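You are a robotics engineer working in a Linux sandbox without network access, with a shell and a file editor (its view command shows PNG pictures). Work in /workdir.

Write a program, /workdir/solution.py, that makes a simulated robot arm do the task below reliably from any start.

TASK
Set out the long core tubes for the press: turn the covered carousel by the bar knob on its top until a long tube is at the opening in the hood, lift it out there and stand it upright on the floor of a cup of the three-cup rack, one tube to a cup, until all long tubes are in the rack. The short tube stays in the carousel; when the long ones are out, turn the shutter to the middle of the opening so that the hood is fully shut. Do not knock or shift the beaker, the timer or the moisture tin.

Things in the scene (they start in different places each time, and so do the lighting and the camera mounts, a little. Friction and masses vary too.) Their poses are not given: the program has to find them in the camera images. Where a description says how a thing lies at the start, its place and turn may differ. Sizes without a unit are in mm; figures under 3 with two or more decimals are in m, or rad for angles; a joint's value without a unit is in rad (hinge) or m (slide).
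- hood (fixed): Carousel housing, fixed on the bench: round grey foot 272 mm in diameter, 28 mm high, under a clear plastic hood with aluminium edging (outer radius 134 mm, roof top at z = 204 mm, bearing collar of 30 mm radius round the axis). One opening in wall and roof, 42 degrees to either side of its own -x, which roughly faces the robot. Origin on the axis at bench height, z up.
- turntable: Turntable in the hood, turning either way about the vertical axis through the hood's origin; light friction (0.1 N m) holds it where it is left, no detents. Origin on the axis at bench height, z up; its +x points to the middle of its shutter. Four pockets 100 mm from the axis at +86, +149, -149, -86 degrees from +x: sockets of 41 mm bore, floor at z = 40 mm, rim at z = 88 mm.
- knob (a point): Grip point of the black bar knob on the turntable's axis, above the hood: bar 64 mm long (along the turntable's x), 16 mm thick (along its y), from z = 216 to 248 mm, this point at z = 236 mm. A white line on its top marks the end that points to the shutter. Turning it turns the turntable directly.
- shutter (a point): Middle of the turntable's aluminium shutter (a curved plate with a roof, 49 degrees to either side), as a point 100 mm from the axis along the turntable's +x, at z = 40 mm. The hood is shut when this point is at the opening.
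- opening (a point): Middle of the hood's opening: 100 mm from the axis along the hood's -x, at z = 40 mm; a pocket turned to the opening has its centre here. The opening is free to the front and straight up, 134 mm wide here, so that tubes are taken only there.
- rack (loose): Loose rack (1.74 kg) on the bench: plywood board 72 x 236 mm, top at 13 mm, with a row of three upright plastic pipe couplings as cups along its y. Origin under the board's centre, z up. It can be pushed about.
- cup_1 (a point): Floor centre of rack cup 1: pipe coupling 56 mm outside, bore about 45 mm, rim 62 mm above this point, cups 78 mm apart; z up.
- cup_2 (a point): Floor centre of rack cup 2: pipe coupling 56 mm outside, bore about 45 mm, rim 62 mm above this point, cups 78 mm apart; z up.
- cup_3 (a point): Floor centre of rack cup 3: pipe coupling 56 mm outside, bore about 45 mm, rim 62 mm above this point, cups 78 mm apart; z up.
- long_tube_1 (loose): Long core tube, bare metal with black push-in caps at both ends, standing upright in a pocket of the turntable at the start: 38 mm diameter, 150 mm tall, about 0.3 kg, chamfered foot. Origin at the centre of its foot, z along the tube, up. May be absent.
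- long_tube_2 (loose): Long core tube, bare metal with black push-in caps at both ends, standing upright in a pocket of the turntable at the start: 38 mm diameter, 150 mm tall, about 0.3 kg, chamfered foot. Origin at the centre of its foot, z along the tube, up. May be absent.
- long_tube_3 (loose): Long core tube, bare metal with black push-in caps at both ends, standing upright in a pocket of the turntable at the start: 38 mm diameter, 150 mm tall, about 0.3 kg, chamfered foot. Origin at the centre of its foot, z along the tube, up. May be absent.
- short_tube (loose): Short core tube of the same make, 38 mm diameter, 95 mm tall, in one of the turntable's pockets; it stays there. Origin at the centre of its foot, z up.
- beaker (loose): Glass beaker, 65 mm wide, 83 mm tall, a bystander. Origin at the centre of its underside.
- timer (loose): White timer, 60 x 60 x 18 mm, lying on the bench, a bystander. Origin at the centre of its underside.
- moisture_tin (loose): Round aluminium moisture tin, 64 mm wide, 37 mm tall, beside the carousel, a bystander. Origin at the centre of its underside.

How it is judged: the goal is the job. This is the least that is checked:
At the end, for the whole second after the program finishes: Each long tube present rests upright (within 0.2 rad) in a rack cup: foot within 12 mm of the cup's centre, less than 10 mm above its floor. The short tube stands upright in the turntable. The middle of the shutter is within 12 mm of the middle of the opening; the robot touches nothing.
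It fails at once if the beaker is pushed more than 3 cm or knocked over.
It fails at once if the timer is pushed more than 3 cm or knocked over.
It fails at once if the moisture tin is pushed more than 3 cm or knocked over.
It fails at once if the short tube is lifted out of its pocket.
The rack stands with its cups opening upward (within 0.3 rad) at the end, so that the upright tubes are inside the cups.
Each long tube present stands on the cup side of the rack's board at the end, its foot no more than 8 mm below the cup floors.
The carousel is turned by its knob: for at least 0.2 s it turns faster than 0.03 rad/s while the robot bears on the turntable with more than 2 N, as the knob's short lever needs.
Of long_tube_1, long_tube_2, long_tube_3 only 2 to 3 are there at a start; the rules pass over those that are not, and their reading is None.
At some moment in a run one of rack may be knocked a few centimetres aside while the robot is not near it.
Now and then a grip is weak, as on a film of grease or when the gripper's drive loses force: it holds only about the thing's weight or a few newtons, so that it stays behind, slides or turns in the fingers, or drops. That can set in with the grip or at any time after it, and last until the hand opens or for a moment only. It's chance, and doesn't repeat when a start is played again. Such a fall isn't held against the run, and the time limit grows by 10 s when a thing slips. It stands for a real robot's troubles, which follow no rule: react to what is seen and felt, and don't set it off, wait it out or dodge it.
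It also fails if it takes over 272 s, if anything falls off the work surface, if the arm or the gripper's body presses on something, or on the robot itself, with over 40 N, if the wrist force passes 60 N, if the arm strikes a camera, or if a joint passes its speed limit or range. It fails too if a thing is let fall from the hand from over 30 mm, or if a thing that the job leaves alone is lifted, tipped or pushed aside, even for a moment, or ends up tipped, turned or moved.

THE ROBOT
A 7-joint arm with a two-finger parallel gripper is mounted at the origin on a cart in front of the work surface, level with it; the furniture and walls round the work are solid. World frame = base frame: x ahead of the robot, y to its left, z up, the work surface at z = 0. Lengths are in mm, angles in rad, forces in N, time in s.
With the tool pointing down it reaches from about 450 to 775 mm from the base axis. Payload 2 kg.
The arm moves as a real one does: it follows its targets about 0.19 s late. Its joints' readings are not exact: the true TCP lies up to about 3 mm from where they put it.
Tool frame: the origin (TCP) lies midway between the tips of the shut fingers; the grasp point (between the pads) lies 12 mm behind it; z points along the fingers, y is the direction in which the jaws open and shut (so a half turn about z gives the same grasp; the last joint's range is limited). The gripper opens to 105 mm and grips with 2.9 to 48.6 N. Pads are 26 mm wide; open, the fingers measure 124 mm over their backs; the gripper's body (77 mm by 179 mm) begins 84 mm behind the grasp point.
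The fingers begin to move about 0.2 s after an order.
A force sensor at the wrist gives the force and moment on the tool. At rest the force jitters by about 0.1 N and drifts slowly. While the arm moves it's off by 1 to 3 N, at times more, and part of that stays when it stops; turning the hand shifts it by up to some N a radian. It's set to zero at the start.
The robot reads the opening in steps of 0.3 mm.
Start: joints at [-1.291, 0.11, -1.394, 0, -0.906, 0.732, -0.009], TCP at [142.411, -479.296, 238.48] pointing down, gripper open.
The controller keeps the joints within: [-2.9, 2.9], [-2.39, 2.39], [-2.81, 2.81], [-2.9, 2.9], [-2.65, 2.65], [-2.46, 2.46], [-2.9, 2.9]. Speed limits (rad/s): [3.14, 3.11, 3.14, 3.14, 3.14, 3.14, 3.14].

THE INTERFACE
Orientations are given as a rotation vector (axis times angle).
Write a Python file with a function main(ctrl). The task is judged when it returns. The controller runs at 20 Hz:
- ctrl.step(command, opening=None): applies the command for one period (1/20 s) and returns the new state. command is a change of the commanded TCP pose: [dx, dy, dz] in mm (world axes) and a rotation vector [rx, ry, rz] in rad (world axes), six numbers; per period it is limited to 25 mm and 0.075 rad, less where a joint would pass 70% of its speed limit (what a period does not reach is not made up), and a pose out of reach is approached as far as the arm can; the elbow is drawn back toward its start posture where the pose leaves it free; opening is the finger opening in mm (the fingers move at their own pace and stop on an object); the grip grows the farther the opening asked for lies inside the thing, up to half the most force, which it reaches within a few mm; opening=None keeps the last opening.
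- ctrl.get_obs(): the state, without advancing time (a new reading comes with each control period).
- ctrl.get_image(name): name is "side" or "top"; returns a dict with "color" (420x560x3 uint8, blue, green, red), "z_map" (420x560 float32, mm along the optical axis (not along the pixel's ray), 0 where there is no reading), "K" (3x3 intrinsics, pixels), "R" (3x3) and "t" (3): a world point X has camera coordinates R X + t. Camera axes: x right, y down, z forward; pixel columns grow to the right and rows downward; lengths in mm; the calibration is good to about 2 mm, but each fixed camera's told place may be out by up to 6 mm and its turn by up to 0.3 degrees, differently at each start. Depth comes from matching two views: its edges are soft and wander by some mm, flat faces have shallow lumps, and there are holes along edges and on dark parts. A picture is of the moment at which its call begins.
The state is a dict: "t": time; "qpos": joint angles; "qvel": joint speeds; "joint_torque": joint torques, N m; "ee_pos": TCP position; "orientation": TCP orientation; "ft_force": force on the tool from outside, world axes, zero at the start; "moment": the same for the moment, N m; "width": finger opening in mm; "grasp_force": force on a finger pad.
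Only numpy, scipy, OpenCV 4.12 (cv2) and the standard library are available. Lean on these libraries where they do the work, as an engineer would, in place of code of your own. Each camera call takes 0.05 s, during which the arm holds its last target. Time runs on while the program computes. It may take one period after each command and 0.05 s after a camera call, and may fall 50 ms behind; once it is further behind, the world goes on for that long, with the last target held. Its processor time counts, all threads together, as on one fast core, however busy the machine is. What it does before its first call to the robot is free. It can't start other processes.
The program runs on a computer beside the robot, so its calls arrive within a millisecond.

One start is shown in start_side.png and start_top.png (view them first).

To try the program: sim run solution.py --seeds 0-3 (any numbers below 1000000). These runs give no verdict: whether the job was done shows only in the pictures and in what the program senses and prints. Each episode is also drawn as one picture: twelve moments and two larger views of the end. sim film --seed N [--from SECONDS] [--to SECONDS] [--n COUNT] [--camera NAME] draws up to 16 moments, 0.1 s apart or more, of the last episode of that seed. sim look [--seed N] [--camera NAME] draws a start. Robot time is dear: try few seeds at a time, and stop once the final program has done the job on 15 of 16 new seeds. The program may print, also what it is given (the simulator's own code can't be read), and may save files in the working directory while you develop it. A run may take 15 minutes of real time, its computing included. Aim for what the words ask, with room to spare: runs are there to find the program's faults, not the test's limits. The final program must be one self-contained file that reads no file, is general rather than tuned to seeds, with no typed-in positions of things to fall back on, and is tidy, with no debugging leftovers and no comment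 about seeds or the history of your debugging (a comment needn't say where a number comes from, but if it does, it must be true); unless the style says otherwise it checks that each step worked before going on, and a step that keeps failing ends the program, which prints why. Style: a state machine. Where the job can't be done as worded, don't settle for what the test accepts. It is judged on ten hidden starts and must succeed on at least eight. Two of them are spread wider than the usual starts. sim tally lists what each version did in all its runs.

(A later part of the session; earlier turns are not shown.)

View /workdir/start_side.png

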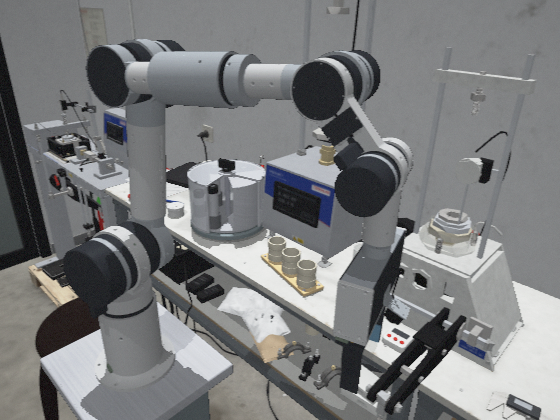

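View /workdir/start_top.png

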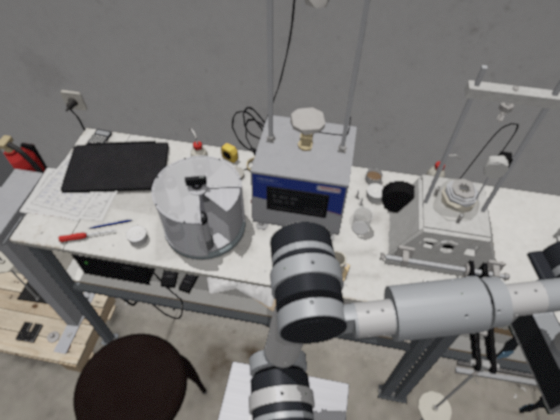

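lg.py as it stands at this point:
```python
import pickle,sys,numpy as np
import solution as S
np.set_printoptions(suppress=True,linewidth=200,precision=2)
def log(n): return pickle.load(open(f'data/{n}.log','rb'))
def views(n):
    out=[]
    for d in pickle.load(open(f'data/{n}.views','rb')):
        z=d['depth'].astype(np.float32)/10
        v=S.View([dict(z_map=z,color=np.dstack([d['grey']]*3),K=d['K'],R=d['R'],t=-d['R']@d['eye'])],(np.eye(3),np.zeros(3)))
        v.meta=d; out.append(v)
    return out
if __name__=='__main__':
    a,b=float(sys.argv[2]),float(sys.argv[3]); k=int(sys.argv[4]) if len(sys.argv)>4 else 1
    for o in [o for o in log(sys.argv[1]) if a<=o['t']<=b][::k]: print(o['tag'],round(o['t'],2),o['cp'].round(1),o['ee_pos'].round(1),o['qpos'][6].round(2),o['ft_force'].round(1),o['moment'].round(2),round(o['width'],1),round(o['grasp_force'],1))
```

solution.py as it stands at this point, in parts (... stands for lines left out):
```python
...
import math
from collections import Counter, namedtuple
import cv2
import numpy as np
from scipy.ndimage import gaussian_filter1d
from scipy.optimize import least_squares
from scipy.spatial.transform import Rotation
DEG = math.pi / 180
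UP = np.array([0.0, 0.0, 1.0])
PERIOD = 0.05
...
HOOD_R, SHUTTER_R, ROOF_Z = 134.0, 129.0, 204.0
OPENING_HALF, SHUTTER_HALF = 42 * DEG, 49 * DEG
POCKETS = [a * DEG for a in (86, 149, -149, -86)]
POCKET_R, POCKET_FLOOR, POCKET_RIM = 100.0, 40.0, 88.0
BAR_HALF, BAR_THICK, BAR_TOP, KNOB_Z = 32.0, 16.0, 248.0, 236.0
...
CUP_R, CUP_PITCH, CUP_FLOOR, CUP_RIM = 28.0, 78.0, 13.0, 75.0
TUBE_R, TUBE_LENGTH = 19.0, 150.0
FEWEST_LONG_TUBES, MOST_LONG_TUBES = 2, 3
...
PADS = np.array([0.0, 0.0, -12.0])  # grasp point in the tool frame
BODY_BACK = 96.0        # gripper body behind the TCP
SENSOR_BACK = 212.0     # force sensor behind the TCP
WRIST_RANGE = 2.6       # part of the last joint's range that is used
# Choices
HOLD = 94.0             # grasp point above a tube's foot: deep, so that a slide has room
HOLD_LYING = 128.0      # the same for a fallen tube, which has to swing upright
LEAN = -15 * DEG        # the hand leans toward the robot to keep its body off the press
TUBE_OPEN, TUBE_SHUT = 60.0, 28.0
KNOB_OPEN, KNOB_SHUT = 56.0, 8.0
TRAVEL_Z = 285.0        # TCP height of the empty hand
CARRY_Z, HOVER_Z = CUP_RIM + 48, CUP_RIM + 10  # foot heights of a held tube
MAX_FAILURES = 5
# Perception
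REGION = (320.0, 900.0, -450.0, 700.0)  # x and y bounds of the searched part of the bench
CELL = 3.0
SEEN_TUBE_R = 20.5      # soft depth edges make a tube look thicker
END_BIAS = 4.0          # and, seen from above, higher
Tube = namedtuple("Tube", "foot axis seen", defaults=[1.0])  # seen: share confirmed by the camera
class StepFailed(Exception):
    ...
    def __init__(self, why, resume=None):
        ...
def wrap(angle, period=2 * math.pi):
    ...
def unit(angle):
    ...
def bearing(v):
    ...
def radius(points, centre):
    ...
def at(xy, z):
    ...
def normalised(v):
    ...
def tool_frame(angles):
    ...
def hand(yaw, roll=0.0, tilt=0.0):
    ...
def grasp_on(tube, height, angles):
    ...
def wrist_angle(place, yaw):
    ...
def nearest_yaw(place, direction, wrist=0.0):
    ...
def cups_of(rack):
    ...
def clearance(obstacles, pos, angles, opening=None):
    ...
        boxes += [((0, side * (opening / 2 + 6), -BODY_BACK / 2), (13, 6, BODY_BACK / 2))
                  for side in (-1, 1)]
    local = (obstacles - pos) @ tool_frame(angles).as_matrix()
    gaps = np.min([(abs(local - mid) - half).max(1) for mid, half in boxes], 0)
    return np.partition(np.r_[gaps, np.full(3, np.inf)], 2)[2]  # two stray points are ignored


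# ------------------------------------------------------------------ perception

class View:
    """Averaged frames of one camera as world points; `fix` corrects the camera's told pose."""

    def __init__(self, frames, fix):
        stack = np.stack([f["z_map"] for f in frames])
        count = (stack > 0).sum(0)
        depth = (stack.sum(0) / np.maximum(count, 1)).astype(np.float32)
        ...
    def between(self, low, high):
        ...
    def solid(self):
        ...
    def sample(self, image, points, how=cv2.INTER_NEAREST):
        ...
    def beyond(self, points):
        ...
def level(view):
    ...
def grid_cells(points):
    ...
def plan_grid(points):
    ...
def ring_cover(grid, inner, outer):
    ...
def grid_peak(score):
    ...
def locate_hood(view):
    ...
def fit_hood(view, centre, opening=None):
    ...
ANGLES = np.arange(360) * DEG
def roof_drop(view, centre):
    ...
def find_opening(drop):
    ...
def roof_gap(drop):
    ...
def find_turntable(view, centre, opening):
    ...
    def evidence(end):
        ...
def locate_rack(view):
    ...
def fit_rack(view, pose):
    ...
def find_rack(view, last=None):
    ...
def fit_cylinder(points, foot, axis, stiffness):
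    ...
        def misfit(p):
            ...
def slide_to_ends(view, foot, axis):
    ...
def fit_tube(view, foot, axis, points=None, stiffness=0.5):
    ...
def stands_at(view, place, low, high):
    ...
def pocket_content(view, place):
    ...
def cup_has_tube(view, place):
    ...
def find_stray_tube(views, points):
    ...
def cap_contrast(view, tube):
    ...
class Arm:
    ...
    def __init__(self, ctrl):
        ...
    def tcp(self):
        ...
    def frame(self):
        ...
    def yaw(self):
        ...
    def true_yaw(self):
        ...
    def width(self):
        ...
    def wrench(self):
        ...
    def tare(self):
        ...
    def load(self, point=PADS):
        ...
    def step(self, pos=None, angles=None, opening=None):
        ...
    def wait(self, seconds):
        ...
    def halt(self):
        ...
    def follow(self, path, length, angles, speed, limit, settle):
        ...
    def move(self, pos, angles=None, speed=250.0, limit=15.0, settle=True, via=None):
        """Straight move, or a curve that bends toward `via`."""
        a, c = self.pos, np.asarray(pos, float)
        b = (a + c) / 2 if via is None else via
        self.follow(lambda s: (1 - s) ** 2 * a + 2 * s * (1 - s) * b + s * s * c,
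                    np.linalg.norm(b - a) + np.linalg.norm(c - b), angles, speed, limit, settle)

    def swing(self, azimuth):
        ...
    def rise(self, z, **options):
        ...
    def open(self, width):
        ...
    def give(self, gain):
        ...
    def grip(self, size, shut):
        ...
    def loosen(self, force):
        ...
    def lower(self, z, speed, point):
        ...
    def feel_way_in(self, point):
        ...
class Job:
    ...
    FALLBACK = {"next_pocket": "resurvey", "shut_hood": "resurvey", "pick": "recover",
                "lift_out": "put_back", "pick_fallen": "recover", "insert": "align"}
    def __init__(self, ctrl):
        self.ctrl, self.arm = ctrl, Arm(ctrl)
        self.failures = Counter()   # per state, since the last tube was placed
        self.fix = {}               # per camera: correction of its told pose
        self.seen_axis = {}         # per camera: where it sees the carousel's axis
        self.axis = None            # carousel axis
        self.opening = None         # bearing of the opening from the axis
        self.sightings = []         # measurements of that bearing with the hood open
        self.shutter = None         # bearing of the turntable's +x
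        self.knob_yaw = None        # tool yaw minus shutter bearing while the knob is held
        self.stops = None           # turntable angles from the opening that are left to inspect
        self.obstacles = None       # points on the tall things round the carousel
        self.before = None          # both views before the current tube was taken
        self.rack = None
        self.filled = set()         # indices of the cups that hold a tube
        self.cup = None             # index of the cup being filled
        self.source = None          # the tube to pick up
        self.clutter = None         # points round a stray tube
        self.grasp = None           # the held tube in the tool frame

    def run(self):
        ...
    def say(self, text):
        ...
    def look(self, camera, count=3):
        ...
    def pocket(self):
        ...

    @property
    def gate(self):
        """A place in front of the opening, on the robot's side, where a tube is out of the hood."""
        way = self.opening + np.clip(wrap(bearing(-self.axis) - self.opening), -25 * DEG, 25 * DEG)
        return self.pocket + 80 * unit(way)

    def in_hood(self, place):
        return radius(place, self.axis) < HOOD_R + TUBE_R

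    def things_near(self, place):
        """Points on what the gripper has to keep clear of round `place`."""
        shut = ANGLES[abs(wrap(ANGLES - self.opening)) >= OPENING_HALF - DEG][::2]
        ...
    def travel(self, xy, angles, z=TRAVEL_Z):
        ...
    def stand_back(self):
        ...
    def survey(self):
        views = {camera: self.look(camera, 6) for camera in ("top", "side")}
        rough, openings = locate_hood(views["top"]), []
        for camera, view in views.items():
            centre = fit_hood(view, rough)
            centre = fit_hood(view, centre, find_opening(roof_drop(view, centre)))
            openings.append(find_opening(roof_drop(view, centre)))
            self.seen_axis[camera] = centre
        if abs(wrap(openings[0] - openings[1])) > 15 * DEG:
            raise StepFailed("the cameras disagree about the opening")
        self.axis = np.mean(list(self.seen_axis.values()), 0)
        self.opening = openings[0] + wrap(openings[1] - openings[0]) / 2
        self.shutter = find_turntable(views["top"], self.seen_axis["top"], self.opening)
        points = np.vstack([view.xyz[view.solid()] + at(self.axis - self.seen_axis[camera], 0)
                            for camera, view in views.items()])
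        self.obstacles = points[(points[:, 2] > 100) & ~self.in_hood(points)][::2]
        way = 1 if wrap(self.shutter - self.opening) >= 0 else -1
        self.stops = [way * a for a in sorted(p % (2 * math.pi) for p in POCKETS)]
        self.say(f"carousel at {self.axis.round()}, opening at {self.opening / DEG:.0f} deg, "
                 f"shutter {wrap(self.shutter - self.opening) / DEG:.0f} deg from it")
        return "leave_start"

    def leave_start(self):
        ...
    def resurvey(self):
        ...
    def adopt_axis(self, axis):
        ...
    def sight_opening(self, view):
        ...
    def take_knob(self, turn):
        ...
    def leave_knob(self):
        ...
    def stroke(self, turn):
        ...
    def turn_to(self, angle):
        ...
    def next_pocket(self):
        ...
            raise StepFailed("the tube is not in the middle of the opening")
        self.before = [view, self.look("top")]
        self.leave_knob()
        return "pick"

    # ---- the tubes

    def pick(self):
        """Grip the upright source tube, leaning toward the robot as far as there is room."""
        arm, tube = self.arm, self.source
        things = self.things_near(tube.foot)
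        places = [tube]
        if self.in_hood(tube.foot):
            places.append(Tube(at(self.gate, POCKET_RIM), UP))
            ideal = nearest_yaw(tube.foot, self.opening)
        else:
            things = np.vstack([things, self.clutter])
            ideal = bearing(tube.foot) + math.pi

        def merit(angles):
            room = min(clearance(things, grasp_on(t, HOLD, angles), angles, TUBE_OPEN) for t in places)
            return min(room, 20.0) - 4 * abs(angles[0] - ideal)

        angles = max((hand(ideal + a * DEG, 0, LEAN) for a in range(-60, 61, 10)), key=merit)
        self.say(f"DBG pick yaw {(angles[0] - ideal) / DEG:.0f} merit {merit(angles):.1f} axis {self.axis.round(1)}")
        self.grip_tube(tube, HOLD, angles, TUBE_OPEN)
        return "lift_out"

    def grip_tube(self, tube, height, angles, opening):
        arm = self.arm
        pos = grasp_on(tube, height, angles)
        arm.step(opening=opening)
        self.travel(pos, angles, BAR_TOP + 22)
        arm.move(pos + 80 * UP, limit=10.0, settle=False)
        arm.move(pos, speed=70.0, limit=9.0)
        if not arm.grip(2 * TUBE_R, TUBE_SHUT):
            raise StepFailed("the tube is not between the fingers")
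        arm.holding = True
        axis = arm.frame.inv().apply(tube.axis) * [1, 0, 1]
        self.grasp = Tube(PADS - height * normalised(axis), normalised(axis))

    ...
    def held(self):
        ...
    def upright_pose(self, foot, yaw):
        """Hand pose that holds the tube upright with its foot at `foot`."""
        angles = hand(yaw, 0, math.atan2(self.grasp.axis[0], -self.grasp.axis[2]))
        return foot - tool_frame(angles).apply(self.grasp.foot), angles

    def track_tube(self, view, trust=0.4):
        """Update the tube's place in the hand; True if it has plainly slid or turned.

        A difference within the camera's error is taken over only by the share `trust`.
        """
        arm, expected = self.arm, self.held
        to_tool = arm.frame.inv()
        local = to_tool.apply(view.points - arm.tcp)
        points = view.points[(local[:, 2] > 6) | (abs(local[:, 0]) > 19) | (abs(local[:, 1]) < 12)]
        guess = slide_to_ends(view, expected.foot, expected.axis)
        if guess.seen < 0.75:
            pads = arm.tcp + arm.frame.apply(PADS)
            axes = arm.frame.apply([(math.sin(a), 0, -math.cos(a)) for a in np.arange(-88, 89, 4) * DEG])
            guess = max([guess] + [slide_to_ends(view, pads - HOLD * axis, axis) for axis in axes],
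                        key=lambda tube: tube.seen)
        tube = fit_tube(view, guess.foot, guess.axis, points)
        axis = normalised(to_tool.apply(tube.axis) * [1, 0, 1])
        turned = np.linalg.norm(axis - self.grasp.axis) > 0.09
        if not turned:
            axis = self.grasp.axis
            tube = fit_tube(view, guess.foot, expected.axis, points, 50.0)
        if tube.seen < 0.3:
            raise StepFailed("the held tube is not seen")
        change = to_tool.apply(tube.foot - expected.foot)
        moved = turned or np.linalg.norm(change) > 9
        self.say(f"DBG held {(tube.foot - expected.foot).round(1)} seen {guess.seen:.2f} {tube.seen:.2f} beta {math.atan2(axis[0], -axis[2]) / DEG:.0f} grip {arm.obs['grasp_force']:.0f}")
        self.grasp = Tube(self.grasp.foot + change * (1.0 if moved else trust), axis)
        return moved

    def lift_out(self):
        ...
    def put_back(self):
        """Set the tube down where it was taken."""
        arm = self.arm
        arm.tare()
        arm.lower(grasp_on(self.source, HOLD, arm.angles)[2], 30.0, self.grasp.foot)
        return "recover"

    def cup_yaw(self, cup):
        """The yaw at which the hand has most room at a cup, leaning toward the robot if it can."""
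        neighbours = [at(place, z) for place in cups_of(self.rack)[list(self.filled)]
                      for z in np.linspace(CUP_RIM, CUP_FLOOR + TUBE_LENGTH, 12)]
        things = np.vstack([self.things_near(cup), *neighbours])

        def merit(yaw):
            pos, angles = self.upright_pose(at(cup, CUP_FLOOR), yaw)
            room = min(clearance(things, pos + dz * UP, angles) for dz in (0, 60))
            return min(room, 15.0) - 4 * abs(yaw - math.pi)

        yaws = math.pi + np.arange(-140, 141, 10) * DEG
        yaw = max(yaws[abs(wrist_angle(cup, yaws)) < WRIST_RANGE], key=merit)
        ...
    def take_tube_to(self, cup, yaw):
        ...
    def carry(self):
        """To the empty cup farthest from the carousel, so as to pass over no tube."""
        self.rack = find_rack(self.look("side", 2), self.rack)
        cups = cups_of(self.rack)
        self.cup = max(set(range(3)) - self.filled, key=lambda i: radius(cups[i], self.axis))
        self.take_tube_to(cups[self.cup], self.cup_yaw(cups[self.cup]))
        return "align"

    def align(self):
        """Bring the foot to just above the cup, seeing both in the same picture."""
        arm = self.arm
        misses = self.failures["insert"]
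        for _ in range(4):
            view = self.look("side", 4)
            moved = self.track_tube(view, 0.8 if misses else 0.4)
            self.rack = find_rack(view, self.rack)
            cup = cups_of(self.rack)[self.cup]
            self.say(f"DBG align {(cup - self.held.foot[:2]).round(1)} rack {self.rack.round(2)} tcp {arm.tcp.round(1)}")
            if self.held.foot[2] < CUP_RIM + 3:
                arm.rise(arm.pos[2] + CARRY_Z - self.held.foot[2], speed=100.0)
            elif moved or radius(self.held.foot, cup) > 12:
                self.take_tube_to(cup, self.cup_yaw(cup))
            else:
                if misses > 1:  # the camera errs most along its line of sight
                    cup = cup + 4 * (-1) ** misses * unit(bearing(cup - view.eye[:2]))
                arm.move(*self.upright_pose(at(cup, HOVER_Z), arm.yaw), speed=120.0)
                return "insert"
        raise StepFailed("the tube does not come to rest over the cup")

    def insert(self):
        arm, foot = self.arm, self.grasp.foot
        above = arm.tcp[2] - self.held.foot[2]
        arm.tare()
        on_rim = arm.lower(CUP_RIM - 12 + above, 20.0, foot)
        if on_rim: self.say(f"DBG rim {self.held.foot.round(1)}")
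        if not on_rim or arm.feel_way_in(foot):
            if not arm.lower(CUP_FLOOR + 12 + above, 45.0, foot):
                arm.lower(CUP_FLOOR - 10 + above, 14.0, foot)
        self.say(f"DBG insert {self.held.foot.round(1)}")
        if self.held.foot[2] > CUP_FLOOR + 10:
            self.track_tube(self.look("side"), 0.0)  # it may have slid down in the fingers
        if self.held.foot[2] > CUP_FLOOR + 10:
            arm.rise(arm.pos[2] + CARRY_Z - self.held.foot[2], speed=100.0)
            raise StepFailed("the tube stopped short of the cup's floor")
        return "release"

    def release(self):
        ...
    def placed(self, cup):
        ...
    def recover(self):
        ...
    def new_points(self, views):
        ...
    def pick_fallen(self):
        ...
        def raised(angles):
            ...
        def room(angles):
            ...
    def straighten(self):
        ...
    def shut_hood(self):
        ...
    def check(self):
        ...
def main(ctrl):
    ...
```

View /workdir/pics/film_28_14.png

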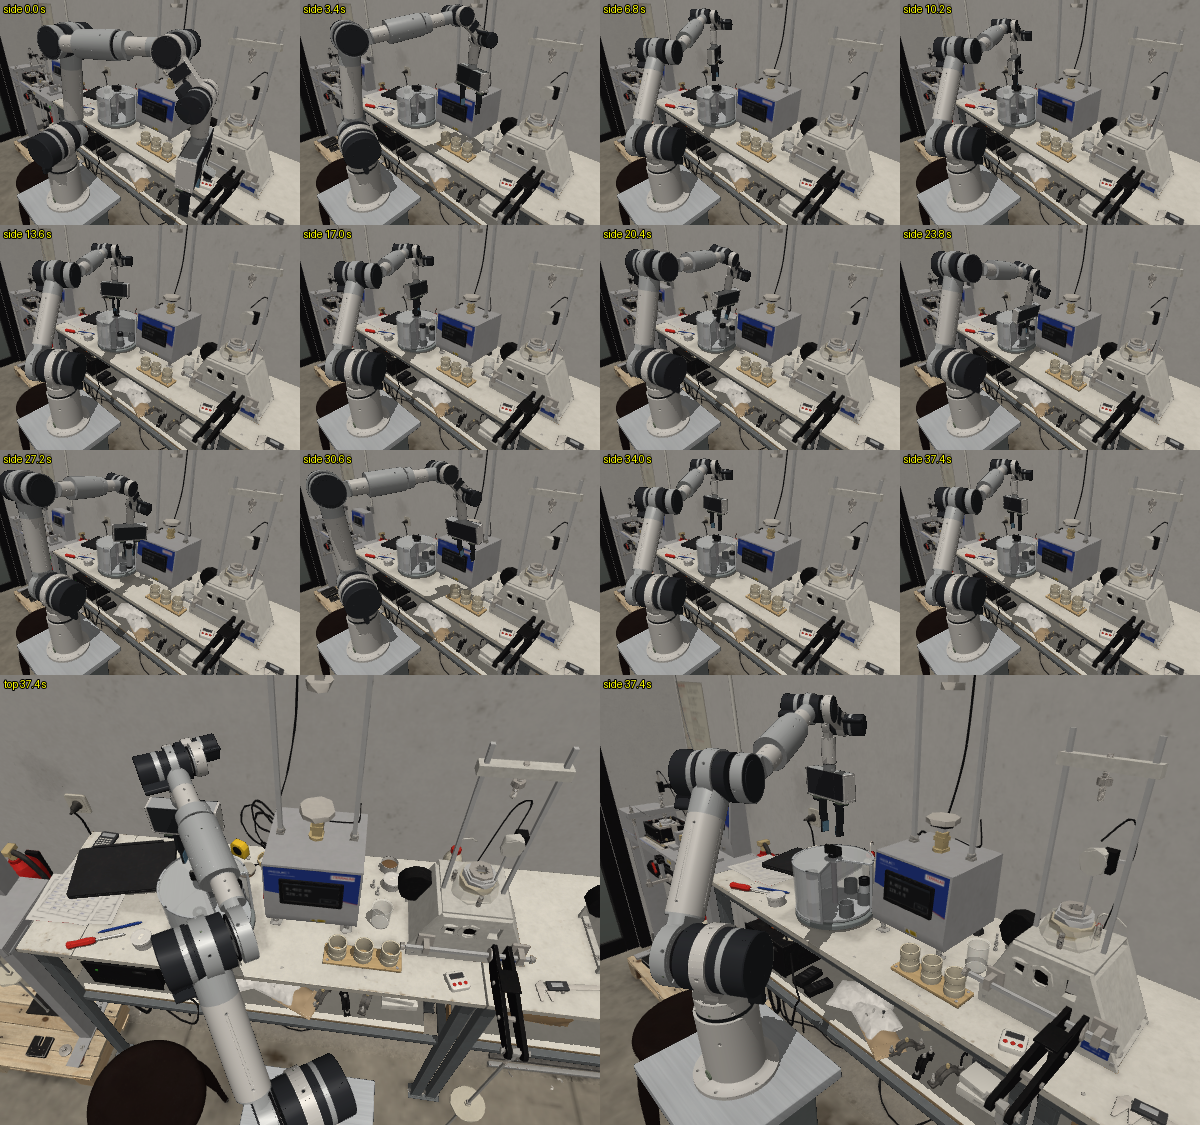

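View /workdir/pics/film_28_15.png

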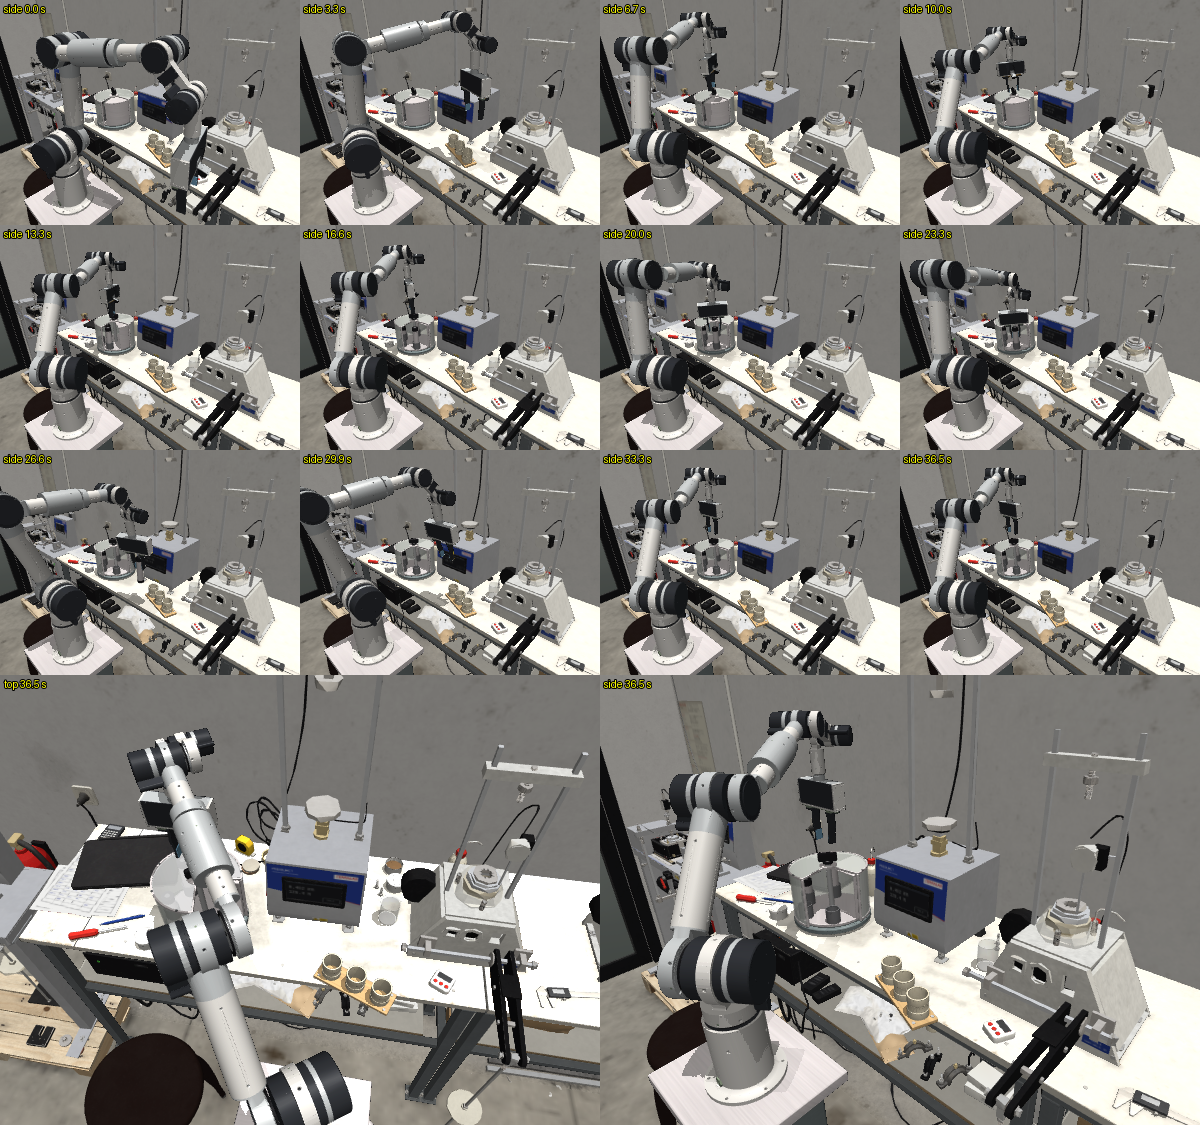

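```bash
cd /workdir; python3 - <<'E'
s=open('solution.py').read()
def rep(a,b):
    global s
    assert s.count(a)==1,a
    s=s.replace(a,b)
rep("CUP_RIM + 48, CUP_RIM + 10","CUP_RIM + 36, CUP_RIM + 10")
rep('''        """To the empty cup farthest from the carousel, so as to pass over no tube."""
''','''        """To the empty cup farthest from the carousel, so as to pass over no tube.

        Cups beyond the bench's edge come last, lest the first tube tip the rack off it.
        """
''')
rep("key=lambda i: radius(cups[i], self.axis))","\n                       key=lambda i: (min(cups[i][0] - self.edge, 10), radius(cups[i], self.axis)))")
s=s.replace("self.filled, \n","self.filled,\n")
rep("        self.before = None ","        self.edge = None            # x of the bench's front edge\n        self.before = None ")
rep("        way = 1 if wrap(self.shutter","        self.edge = np.percentile(points[abs(points[:, 2]) < 4, 0], 0.5)\n        way = 1 if wrap(self.shutter")
rep("arm.lower(CUP_FLOOR - 10 + above, 14.0, foot)","arm.lower(CUP_FLOOR - 1 + above, 14.0, foot)")
rep("""        self.grasp = Tube(self.grasp.foot + change * (1.0 if moved else trust), axis)""","""        if not moved:
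            change = trust * (change - (change @ axis) * axis)
        self.grasp = Tube(self.grasp.foot + change, axis)""")
rep("A difference within the camera's error is taken over only by the share `trust`.","Of a difference within the camera's error, only the share `trust` of the part across\n        the tube is taken over.")
open('solution.py','w').write(s)
E
cat > t8.py <<'E'
from lg import *
from solution import *
import itertools,glob
V=views('rf015'); print(find_rack(V[-2]),cups_of(find_rack(V[-2])))
for v in V[:2]:
    p=v.xyz[v.solid()]; print('edge',np.percentile(p[abs(p[:,2])<4,0],[.1,.5,2]))
# opening check: shutter edge seen at the +-86 stops
V=views('r8fda')
class A:
    pass
j=Job.__new__(Job); j.say=lambda t:None
P=np.vstack([v.xyz[v.solid()] for v in views('rea1c') if v.meta['tag'] in('recover',)][:2]); 
j.axis=np.array([578.3,408.3]); P=P[(P[:,2]>100)&~j.in_hood(P)&(P[:,1]<280)&(P[:,0]>490)&(P[:,2]<350)]; j.obstacles=P[::2]; j.filled=set(); j.rack=np.array([480,0,1.57])
class Ar:
    def __init__(s): s.log=[]
    def rise(s,*a,**k): pass
    def move(s,pos,angles,via=None,**k):
        a,c=s.pos,pos;b=(a+c)/2 if via is None else via
        s.log=[((1-u)**2*a+2*u*(1-u)*b+u*u*c,s.angles+u*(angles-s.angles)) for u in np.linspace(0,1,25)]
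    tcp=property(lambda s:s.pos); frame=property(lambda s:tool_frame(s.angles)); yaw=property(lambda s:s.angles[0])
for x,y,o in itertools.product((545,575,605),(345,370,420),(-140,-120,-107,-95)):
  out=[]
  for st in(86,149,211):
    j.axis=np.array([x,y],float); j.opening=o*DEG; j.shutter=j.opening+st*DEG; j.source=Tube(at(j.pocket,40),UP); j.arm=Ar()
    def gt(t,h,ang,op):
        j.arm.pos=grasp_on(t,h,ang); j.arm.angles=ang; ax=tool_frame(ang).inv().apply(UP); j.grasp=Tube(PADS-h*ax,ax)
    j.grip_tube=gt; j.pick(); th=np.vstack([j.things_near(j.pocket),j.obstacles]); c0=min(clearance(th,j.arm.pos+dz*UP,j.arm.angles,60) for dz in(0,40,80,140)); ya=(j.arm.yaw-nearest_yaw(j.pocket,j.opening))/DEG
    p0,a0=j.arm.pos+62*UP,j.arm.angles; r=[];tb=[]
    for cup in([550,80],[550,-150],[400,100],[450,-150]):
        j.arm.pos,j.arm.angles=p0,a0; cup=np.array(cup,float); j.take_tube_to(cup,j.cup_yaw(cup))
        r.append(min(clearance(th,p,a,38) for p,a in j.arm.log))
        F=np.array([p+tool_frame(a).apply(j.grasp.foot) for p,a in j.arm.log]); ed=[j.axis+r_*unit(j.opening+s*OPENING_HALF) for s in(-1,1) for r_ in range(40,140,6)]
        tb.append(min(min(radius(F,e).min() for e in ed),np.sort(np.min([radius(P[P[:,2]<260],f) for f in F],0))[3])-19)
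    out.append(f'{ya:4.0f} {c0:4.0f} {min(r):4.0f} {min(tb):4.0f}')
  print(x,y,o,' | '.join(out))
E
time python3 t8.py
```

```bash
cd /workdir; cat > t9.py <<'E'
from lg import *
from solution import *
# at the +-86 stops the shutter's edge is known from the robot; the far edge of the gap is the hood's
for n,ax,op,stop in(('rfc78',(570.3,378.1),-119.5,86),('r140f',(564,420),-110.5,86),('r3487443',(569.4,417.6),-105.5,86),('r01e1',(572.9,414.2),-122,86),('rd88f',(582.4,389),-124,-86)):
    V=views(n); ax=np.array(ax,float)
    for v in V[2:]:
        if v.meta['tag'] not in('next_pocket','release'):continue
        d=roof_drop(v,ax); a=wrap(ANGLES-op*DEG)/DEG; m=abs(a)<70
        if (d[m]<-20).mean()>.02: continue
        f=np.where(np.isnan(d),.5,d>14).mean(1)
        print(n,v.meta['cam'],round(v.meta['t']),'edges',-f[m&(a<0)].sum().round(1),f[m&(a>=0)].sum().round(1),'found',round(find_opening(d)/DEG-op,1))
E
python3 t9.py
```

```text
[405.5  -93.38   1.18] [[ 375.74 -165.48]
 [ 405.5   -93.38]
 [ 435.26  -21.29]]
edge [400.22 402.08 404.43]
edge [396.89 397.55 398.81]
545 345 -140    0   17   20   12 |    0   17   20   12 |    0   17   20   12
545 345 -120    0   17   20   12 |    0   17   20   12 |    0   17   20   12
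545 345 -107  -10    5   13   12 |  -10    5   13   12 |  -10    5   13   12
545 345 -95  -60    1   18   12 |  -60    1   18   12 |  -60    1   18   12
545 370 -140    0   17   20   12 |    0   17   20   12 |    0   17   20   12
545 370 -120    0   17   20   12 |    0   17   20   12 |    0   17   20   12
545 370 -107  -10   14   20   12 |  -10   14   20   12 |  -10   14   20   12
545 370 -95   10    3   -2   12 |   10    3   -2   12 |   10    3   -2   12
545 420 -140    0   17   20   12 |    0   17   20   12 |    0   17   20   12
545 420 -120    0   17   20   12 |    0   17   20   12 |    0   17   20   12
545 420 -107    0   17   20   12 |    0   17   20   12 |    0   17   20   12
545 420 -95    0   17   12   12 |    0   17   12   12 |    0   17   12   12
575 345 -140    0   17   20   12 |    0   17   20   12 |    0   17   20   12
575 345 -120  -10    4   13   12 |  -10    4   13   12 |  -10    4   13   12
575 345 -107  -50    1   16   12 |  -50    1   16   12 |  -50    1   16   12
575 345 -95  -60  -13   10   12 |  -60  -13   10   12 |  -60  -13   10   12
575 370 -140    0   17   20   12 |    0   17   20   12 |    0   17   20   12
575 370 -120    0   15   19   12 |    0   15   19   12 |    0   15   19   12
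575 370 -107   20    4   -2   12 |   20    4   -2   12 |   20    4   -2   12
575 370 -95   50    1   -3   12 |   50    1   -3   12 |   50    1   -3   12
575 420 -140    0   17   20   12 |    0   17   20   12 |    0   17   20   12
575 420 -120    0   17   20   12 |    0   17   20   12 |    0   17   20   12
575 420 -107    0   17   17   12 |    0   17   17   12 |    0   17   17   12
575 420 -95   20   10   -2   12 |   20   10   -2   12 |   20   10   -2   12
605 345 -140    0   17   20   12 |    0   17   20   12 |    0   17   20   12
605 345 -120  -50    1   18   12 |  -50    1   18   12 |  -50    1   18   12
605 345 -107  -60   -9   12   12 |  -60   -9   12   12 |  -60   -9   12   12
605 345 -95   10  -26   -7   -8 |   10  -26   -7   -8 |   10  -26   -7   -8
605 370 -140    0   17   20   12 |    0   17   20   12 |    0   17   20   12
605 370 -120   30    6   -1   12 |   30    6   -1   12 |   30    6   -1   12
605 370 -107   60   -1   -3   12 |   60   -1   -3   12 |   60   -1   -3   12
605 370 -95    0  -11   -6   -2 |    0  -11   -6   -2 |    0  -11   -6   -2
605 420 -140    0   17   20   12 |    0   17   20   12 |    0   17   20   12
605 420 -120    0   17   20   12 |    0   17   20   12 |    0   17   20   12
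605 420 -107  -10   13    6   12 |  -10   13    6   12 |  -10   13    6   12
605 420 -95   30    5   -2    8 |   30    5   -2    8 |   30    5   -2    8

real	1m37.308s
user	1m32.587s
sys	0m0.371s
```

```text
rfc78 side 13 edges -30.3 27.2 found -0.5
rfc78 side 32 edges -30.5 28.6 found 0.5
rfc78 top 33 edges -38.1 31.5 found 0.5
rfc78 side 43 edges -29.2 33.7 found 2.5
rfc78 side 61 edges -30.3 35.1 found 1.5
rfc78 top 61 edges -37.8 36.7 found 1.5
rfc78 side 71 edges -30.9 34.6 found 2.5
rfc78 side 74 edges -27.1 34.4 found 2.5
r140f side 13 edges -31.4 25.9 found 1.5
r140f side 34 edges -33.6 26.4 found 1.5
r140f top 34 edges -39.0 31.6 found -0.5
r140f side 45 edges -33.2 35.4 found 3.5
r140f side 48 edges -31.1 35.0 found 3.5
r140f side 65 edges -32.2 35.0 found 3.5
r140f top 65 edges -38.5 39.0 found 1.5
r140f side 75 edges -30.2 34.8 found 4.5
r140f side 93 edges -30.1 34.9 found 3.5
r140f top 93 edges -37.4 37.1 found 1.5
r3487443 side 14 edges -32.5 23.5 found 0.5
r3487443 side 33 edges -33.7 26.0 found 0.5
r3487443 top 33 edges -37.8 32.4 found 0.5
r3487443 side 43 edges -32.2 32.0 found 1.5
r3487443 side 61 edges -33.3 31.8 found 1.5
r3487443 top 61 edges -38.7 38.6 found 0.5
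r3487443 side 71 edges -31.6 31.2 found 1.5
r3487443 top 91 edges -38.5 39.0 found 0.5
r01e1 side 12 edges -30.2 23.3 found -1.0
r01e1 side 15 edges -31.1 32.6 found 1.0
r01e1 side 33 edges -32.4 32.1 found 1.0
r01e1 top 34 edges -37.2 37.5 found 0.0
r01e1 side 45 edges -29.9 34.6 found 1.0
r01e1 side 63 edges -30.9 33.2 found 1.0
r01e1 top 63 edges -36.9 37.3 found 2.0
r01e1 side 74 edges -23.7 30.0 found 3.0
rd88f side 14 edges -25.4 30.9 found 2.0
rd88f side 16 edges -32.8 29.4 found 1.0
rd88f side 38 edges -31.3 31.8 found 0.0
rd88f top 38 edges -38.3 36.0 found -2.0
rd88f side 49 edges -33.9 30.3 found 0.0
rd88f side 67 edges -33.3 27.4 found 0.0
rd88f top 67 edges -38.0 36.6 found -2.0
rd88f side 78 edges -34.0 25.4 found -1.0
```

```bash
cd /workdir; python3 - <<'E'
s=open('solution.py').read()
def rep(a,b):
    global s
    assert s.count(a)==1,a
    s=s.replace(a,b)
def cut(a,b,new):
    global s
    i=s.index(a); j=s.index(b,i)
    s=s[:i]+new+s[j:]
cut("    @property\n    def gate","    def in_hood",'''    def find_gate(self):
        """A roomy place in front of the opening: straight out if possible, else toward the robot."""
        to_robot = np.sign(wrap(bearing(-self.axis) - self.opening))
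        walls = self.obstacles[self.obstacles[:, 2] < ROOF_Z]
        places = [self.pocket + 80 * unit(self.opening + to_robot * a * DEG) for a in range(0, 41, 10)]
        return first_roomy(places, lambda place: np.partition(radius(walls, place), 5)[5], 90.0)

''')
rep("        self.before = None ","        self.gate = None            # where a tube is clear of the hood\n        self.before = None ")
rep("        way = 1 if wrap(self.shutter","        self.gate = self.find_gate()\n        way = 1 if wrap(self.shutter")
rep('''

# ------------------------------------------------------------------ perception''','''

def first_roomy(options, room, enough):
    """The first option with enough room, else the roomiest."""
    rooms = []
    for option in options:
        rooms.append(room(option))
        if rooms[-1] >= enough:
            break
    return options[int(np.argmax(rooms))]


def curve(start, via, end):
    """Path over 0..1 that bends toward `via`."""
    return lambda s: (1 - s) ** 2 * start + 2 * s * (1 - s) * via + s * s * end


# ------------------------------------------------------------------ perception''')
rep('''        self.follow(lambda s: (1 - s) ** 2 * a + 2 * s * (1 - s) * b + s * s * c,
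                    np.linalg.norm(b - a) + np.linalg.norm(c - b), angles, speed, limit, settle)''','''        length = np.linalg.norm(b - a) + np.linalg.norm(c - b)
        self.follow(curve(a, b, c), length, angles, speed, limit, settle)''')
cut("    def pick(self):","    def grip_tube",'''    def pick(self):
        """Grip the upright source tube: deep and squarely, as far as there is room for the hand."""
        tube = self.source
        things = self.things_near(tube.foot)
        if self.in_hood(tube.foot):
            square = nearest_yaw(tube.foot, self.opening)
        else:
            square = bearing(tube.foot) + math.pi
            things = np.vstack([things, self.clutter])

        def room(option):
            height, angles = option
            pos = grasp_on(tube, height, angles)
            return min(clearance(things, pos + dz * UP, angles, TUBE_OPEN) for dz in (0, 50))

        options = [(HOLD + higher, hand(square + turn * DEG, 0, LEAN))
                   for higher in (0, 12, 24, 36) for turn in sorted(range(-60, 61, 10), key=abs)]
        height, angles = first_roomy(options, room, 13.0)
        self.say(f"DBG pick yaw {(angles[0] - square) / DEG:.0f} h {height} room {room((height, angles)):.1f} axis {self.axis.round(1)}")
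        self.grip_tube(tube, height, angles, TUBE_OPEN)
        return "lift_out"

''')
rep("        arm.holding = True\n","        arm.holding, self.gripped_at = True, arm.pos\n")
rep("arm.lower(grasp_on(self.source, HOLD, arm.angles)[2], 30.0","arm.lower(self.gripped_at[2], 30.0")
rep("        self.grasp = None  ","        self.gripped_at = None      # TCP when it was gripped\n        self.grasp = None  ")
cut("        def merit(yaw):\n            pos, angles = self.upright","    def carry",'''        def room(yaw):
            pos, angles = self.upright_pose(at(cup, CUP_FLOOR), yaw)
            return min(clearance(things, pos + dz * UP, angles) for dz in (0, 60))

        yaws = [math.pi + turn * DEG for turn in sorted(range(-140, 141, 10), key=abs)]
        yaw = first_roomy([y for y in yaws if abs(wrist_angle(cup, y)) < WRIST_RANGE], room, 12.0)
        self.say(f"DBG cup yaw {(yaw - math.pi) / DEG:.0f} room {room(yaw):.1f}")
        return yaw

    def take_tube_to(self, cup):
        """Carry the tube to above a cup, as low as the hand and the placed tubes allow."""
        arm, start = self.arm, self.held.foot
        end, angles = self.upright_pose(at(cup, CARRY_Z), self.cup_yaw(cup))
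        bend = start + at(1.6 * (self.gate - self.pocket), 0) * self.in_hood(start)
        track = curve(start[:2], bend[:2], cup)(np.linspace(0, 1, 40)[:, None])
        via = at(arm.pos + bend - start, end[2]) if self.in_hood(start) else (arm.pos + end) / 2
        things = self.things_near(bend)

        def room(lift):
            path = curve(arm.pos + lift * UP, via + lift * UP, end + lift * UP)
            return min(clearance(things, path(s), arm.angles + s * (angles - arm.angles), 2 * TUBE_R)
                       for s in np.linspace(0, 1, 16))

        if any(radius(track, place).min() < 60 for place in cups_of(self.rack)[list(self.filled)]):
            lift = CUP_FLOOR + TUBE_LENGTH + 25 - min(start[2], CARRY_Z)
        else:
            lift = first_roomy([0, 20, 40, 60], room, 12.0)
        self.say(f"DBG lift {lift} room {room(lift):.1f}")
        arm.rise(arm.pos[2] + lift, settle=False)
        arm.move(end + lift * UP, angles, speed=300.0, via=via + lift * UP)

''')
rep("self.take_tube_to(cups[self.cup], self.cup_yaw(cups[self.cup]))","self.take_tube_to(cups[self.cup])")
rep("self.take_tube_to(cup, self.cup_yaw(cup))","self.take_tube_to(cup)")
open('solution.py','w').write(s)
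t=open('t8.py').read()
t=t.replace("j.take_tube_to(cup,j.cup_yaw(cup))","j.take_tube_to(cup)").replace("def rise(s,*a,**k): pass","def rise(s,z,**k): s.lift=z-s.pos[2]; s.pos=at(s.pos,z)").replace("j.arm=Ar()","j.arm=Ar(); j.gate=j.find_gate()").replace("j.arm.angles=ang;","j.arm.angles=ang; j.h=h;").replace("(86,149,211)","(86,149)").replace("f'{ya:4.0f} ","f'{j.gate.round()} h{j.h:.0f} l{j.arm.lift:.0f} {ya:4.0f} ")
open('t8.py','w').write(t)
E
time OMP_NUM_THREADS=1 python3 t8.py
```

```text
[405.5  -93.38   1.18] [[ 375.74 -165.48]
 [ 405.5   -93.38]
 [ 435.26  -21.29]]
edge [400.22 402.08 404.43]
edge [396.89 397.55 398.81]
545 345 -140 [407. 229.] h94 l0    0   17   20   12 | [407. 229.] h94 l0    0   17   20   12
545 345 -120 [455. 189.] h94 l0    0   17   20   12 | [455. 189.] h94 l0    0   17   20   12
545 345 -107 [492. 173.] h106 l0  -40   13   21   12 | [492. 173.] h106 l0  -40   13   21   12
545 345 -95 [490. 180.] h130 l0   50   15   19   12 | [490. 180.] h130 l0   50   15   19   12
545 370 -140 [407. 254.] h94 l0    0   17   20   12 | [407. 254.] h94 l0    0   17   20   12
545 370 -120 [455. 214.] h94 l0    0   17   20   12 | [455. 214.] h94 l0    0   17   20   12
545 370 -107 [492. 198.] h94 l0  -10   14   18   12 | [492. 198.] h94 l0  -10   14   18   12
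545 370 -95 [490. 205.] h106 l20   20   16   20   12 | [490. 205.] h106 l20   20   16   20   12
545 420 -140 [407. 304.] h94 l0    0   17   20   12 | [407. 304.] h94 l0    0   17   20   12
545 420 -120 [455. 264.] h94 l0    0   17   20   12 | [455. 264.] h94 l0    0   17   20   12
545 420 -107 [492. 248.] h94 l0    0   17   20   12 | [492. 248.] h94 l0    0   17   20   12
545 420 -95 [502. 248.] h94 l20    0   17   13   12 | [502. 248.] h94 l20    0   17   13   12
575 345 -140 [437. 229.] h94 l0    0   17   20   12 | [437. 229.] h94 l0    0   17   20   12
575 345 -120 [485. 189.] h106 l0  -40   13   21   12 | [485. 189.] h106 l0  -40   13   21   12
575 345 -107 [487. 195.] h130 l0  -60   13   19   12 | [487. 195.] h130 l0  -60   13   19   12
575 345 -95 [510. 189.] h130 l0   40   -5   19   12 | [510. 189.] h130 l0   40   -5   19   12
575 370 -140 [437. 254.] h94 l0    0   17   20   12 | [437. 254.] h94 l0    0   17   20   12
575 370 -120 [485. 214.] h94 l0    0   15   19   12 | [485. 214.] h94 l0    0   15   19   12
575 370 -107 [487. 220.] h106 l20   30   16   20   12 | [487. 220.] h106 l20   30   16   20   12
575 370 -95 [510. 214.] h118 l0   30   14   15   12 | [510. 214.] h118 l0   30   14   15   12
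575 420 -140 [437. 304.] h94 l0    0   17   20   12 | [437. 304.] h94 l0    0   17   20   12
575 420 -120 [485. 264.] h94 l0    0   17   20   12 | [485. 264.] h94 l0    0   17   20   12
575 420 -107 [509. 253.] h94 l0    0   17   13   12 | [509. 253.] h94 l0    0   17   13   12
575 420 -95 [510. 264.] h94 l20    0   17   14   12 | [510. 264.] h94 l20    0   17   14   12
605 345 -140 [467. 229.] h94 l0    0   17   20   12 | [467. 229.] h94 l0    0   17   20   12
605 345 -120 [494. 207.] h118 l0  -60   15   21   12 | [494. 207.] h130 l0  -60   15   19   12
605 345 -107 [509. 206.] h130 l0   40   -6   18   12 | [509. 206.] h130 l0   40   -6   18   12
605 345 -95 [540. 189.] h130 l60   20  -16    8    2 | [540. 189.] h130 l60   20  -16    8    2
605 370 -140 [467. 254.] h94 l0    0   17   20   12 | [467. 254.] h94 l0    0   17   20   12
605 370 -120 [494. 232.] h106 l20   40   13   20   12 | [494. 232.] h106 l20   40   13   20   12
605 370 -107 [509. 231.] h118 l0   40   13   15   12 | [509. 231.] h118 l0   40   13   15   12
605 370 -95 [540. 214.] h130 l40   10    7   11   11 | [540. 214.] h130 l40   10    7   11   11
605 420 -140 [467. 304.] h94 l0    0   17   20   12 | [467. 304.] h94 l0    0   17   20   12
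605 420 -120 [515. 264.] h94 l0    0   17   15   12 | [515. 264.] h94 l0    0   17   15   12
605 420 -107 [517. 270.] h94 l20    0   17    7   12 | [517. 270.] h94 l20    0   17    7   12
605 420 -95 [540. 264.] h94 l20    0   17   13   12 | [540. 264.] h94 l20    0   17   13   12

real	1m18.478s
user	1m15.141s
sys	0m0.625s
```

```bash
cd /workdir; python3 - <<'E'
s=open('solution.py').read()
a=s.index("    def find_gate"); b=s.index("    def in_hood")
s=s[:a]+'''    def find_gate(self):
        """A place in front of the opening that is clear of walls and well inside the bench's edge."""
        walls = self.obstacles[self.obstacles[:, 2] < ROOF_Z]
        places = [self.pocket + 80 * unit(self.opening + turn * DEG)
                  for turn in sorted(range(-40, 41, 10), key=abs)]
        places.sort(key=lambda place: -min(place[0] - self.edge, 65))
        return first_roomy(places, lambda place: np.partition(radius(walls, place), 5)[5], 90.0)

'''+s[b:]
open('solution.py','w').write(s)
E
cat > modes.py <<'E'
for _i,_m in enumerate(MODES):
    try: os.close(os.open(f'data/claim{_i}',os.O_CREAT|os.O_EXCL)); LO,HI,DUR=_m; break
    except FileExistsError: pass
print('MODE',LO,HI,DUR)
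E
rm -f data/claim*; (cat solution.py hook.py; echo "MODES=[(2,4,200),(45,50,4),(88,92,200),(112,116,200)]"; cat modes.py slip.py) > dev.py; time sim run dev.py --seeds 16-19
```

```text
seed 16: ran (31.66 s, 0.11 s of it while the program computed)
  peaks (forces smoothed over 0.04 s; joint_speed as a share of its limit): {'wrist_N': 9.4, 'joint_speed': 0.45}
  printed:
    MODE 112 116 200
    LOG data/rd003
    [   0.7 s] carousel at [574. 382.], opening at -121 deg, shutter 66 deg from it
    [  11.8 s] pocket at 86 deg: long
    [  13.1 s] DBG pick yaw 0 h 94.0 room 17.1 axis [571.6 383.5]
    [  21.6 s] DBG held [-0.3  0.5  0. ] seen 0.95 0.93 beta -15 grip 24
    [  21.7 s] DBG cup yaw 0 room 83.4
    [  21.8 s] DBG lift 0 room 25.1
    [  24.3 s] DBG held [1.6 0.  2. ] seen 0.76 0.80 beta -15 grip 24
    [  24.3 s] DBG align [ 1.8 -1.1] rack [468.86  29.55   1.51] tcp [465.2 -47.4 192.5]
    FORCED SLIP at 26.5083 [466. -49. 147.] 116
    [  28.4 s] DBG insert [464.2 -48.7  19.1]
    [  30.4 s] a tube stands in cup 1
    [  30.4 s] done: 1 long tubes are in the rack and the hood is shut
    WEAK 26.7583 28.3583
seed 17: stopped at 17.98 s: the arm or the gripper's body pressed on something with over 40 N (gripper body/arm wrist3 on press_unit_c12) (17.98 s, 0.07 s of it while the program computed)
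  peaks (forces smoothed over 0.04 s; joint_speed as a share of its limit): {'wrist_N': 42.45, 'joint_speed': 0.45}
  printed:
    MODE 2 4 200
    LOG data/r5b80
    [   0.7 s] carousel at [579. 369.], opening at -119 deg, shutter 46 deg from it
    [  12.5 s] pocket at 86 deg: long
    [  13.8 s] DBG pick yaw -10 h 106.0 room 14.2 axis [579.4 366.4]
    [  18.0 s] pick: the tool met something on its way
seed 18: ran (32.42 s, 0.17 s of it while the program computed)
  peaks (forces smoothed over 0.04 s; joint_speed as a share of its limit): {'wrist_N': 12.64, 'joint_speed': 0.43}
  printed:
    MODE 88 92 200
    LOG data/r70fd
    [   0.7 s] carousel at [570. 411.], opening at -127 deg, shutter 41 deg from it
    [  13.3 s] pocket at 86 deg: long
    [  14.5 s] DBG pick yaw 0 h 94.0 room 17.1 axis [565.9 402.6]
    [  23.1 s] DBG held [0.7 1.3 0. ] seen 0.88 0.89 beta -15 grip 24
    [  23.2 s] DBG cup yaw 0 room 34.0
    [  23.2 s] DBG lift 0 room 29.5
    [  26.3 s] DBG held [  2.4  -1.7 -10. ] seen 0.84 0.76 beta -15 grip 24
    [  26.3 s] DBG align [-2.1  1.6] rack [543.6  -50.93   1.42] tcp [ 534.6 -128.   193.9]
    [  26.3 s] DBG cup yaw 0 room 36.8
    [  26.3 s] DBG lift 0 room 36.5
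    FORCED SLIP at 26.6667 [ 534. -128.  199.] 90
    [  27.1 s] DBG held [  1.5  -1.  -12. ] seen 0.40 0.40 beta -15 grip 0
    [  27.1 s] DBG align [-2.6  1.9] rack [543.3  -51.16   1.42] tcp [ 533.  -127.6  203.6]
    [  27.1 s] DBG cup yaw 0 room 38.7
    [  27.2 s] DBG lift 0 room 39.6
    [  28.0 s] DBG held [-10.7  -6.9 -97.9] seen 0.58 0.93 beta -21 grip 0
    [  28.0 s] DBG align [10.   6.8] rack [543.46 -51.01   1.42] tcp [ 530.8 -125.4  215.8]
    [  30.1 s] align: the held tube is not seen
    [  30.6 s] align: the held tube is not seen
    [  31.1 s] align: the held tube is not seen
    [  31.1 s] giving up, because 'align' keeps failing: the held tube is not seen
    WEAK 26.9167 29.9167
seed 19: ran (59.21 s, 0.46 s of it while the program computed)
  peaks (forces smoothed over 0.04 s; joint_speed as a share of its limit): {'wrist_N': 15.7, 'joint_speed': 0.43}
  printed:
    MODE 45 50 4
    LOG data/rb7dd
    [   0.7 s] carousel at [572. 424.], opening at -127 deg, shutter 33 deg from it
    [  13.8 s] pocket at 86 deg: short
    [  16.6 s] pocket at 149 deg: long
    [  17.8 s] DBG pick yaw 0 h 94.0 room 17.3 axis [566.7 416. ]
    [  25.1 s] DBG held [ 1.2  2.4 -0. ] seen 0.93 0.94 beta -15 grip 24
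    [  25.2 s] DBG cup yaw 0 room 27.4
    [  25.2 s] DBG lift 0 room 29.9
    FORCED SLIP at 26.225 [492. 262. 191.] 45
    [  26.9 s] carry: the tube slipped out of the fingers
    [  30.9 s] the tube is at [486. 144.  15.], 89 deg from upright
    [  30.9 s] DBG fallen [ 86. -12.  25.] room -2.1
    [  42.8 s] DBG loose 5.8
    [  49.5 s] DBG held [ -4.5 -63.4 -29.9] seen 0.78 0.95 beta 23 grip 24
    [  49.6 s] DBG cup yaw -140 room 19.1
    [  49.7 s] DBG lift 0 room 13.7
    [  51.4 s] DBG held [ 1.3  0.1 -0. ] seen 0.98 0.99 beta 23 grip 24
    [  51.4 s] DBG align [ 1.6 -1. ] rack [543.99  14.55   1.53] tcp [553.3 -50.5 246.2]
    [  56.1 s] DBG insert [541.  -63.6  12.8]
    [  57.9 s] a tube stands in cup 1
    [  57.9 s] done: 1 long tubes are in the rack and the hood is shut
    WEAK 26.475 26.875
seed 16 drawn, picture: /workdir/pics/film_32_16.png
seed 17 drawn, picture: /workdir/pics/film_32_17.png
seed 18 drawn, picture: /workdir/pics/film_32_18.png
seed 19 drawn, picture: /workdir/pics/film_32_19.png
4 run

real	2m51.321s
user	0m0.052s
sys	0m0.013s
```

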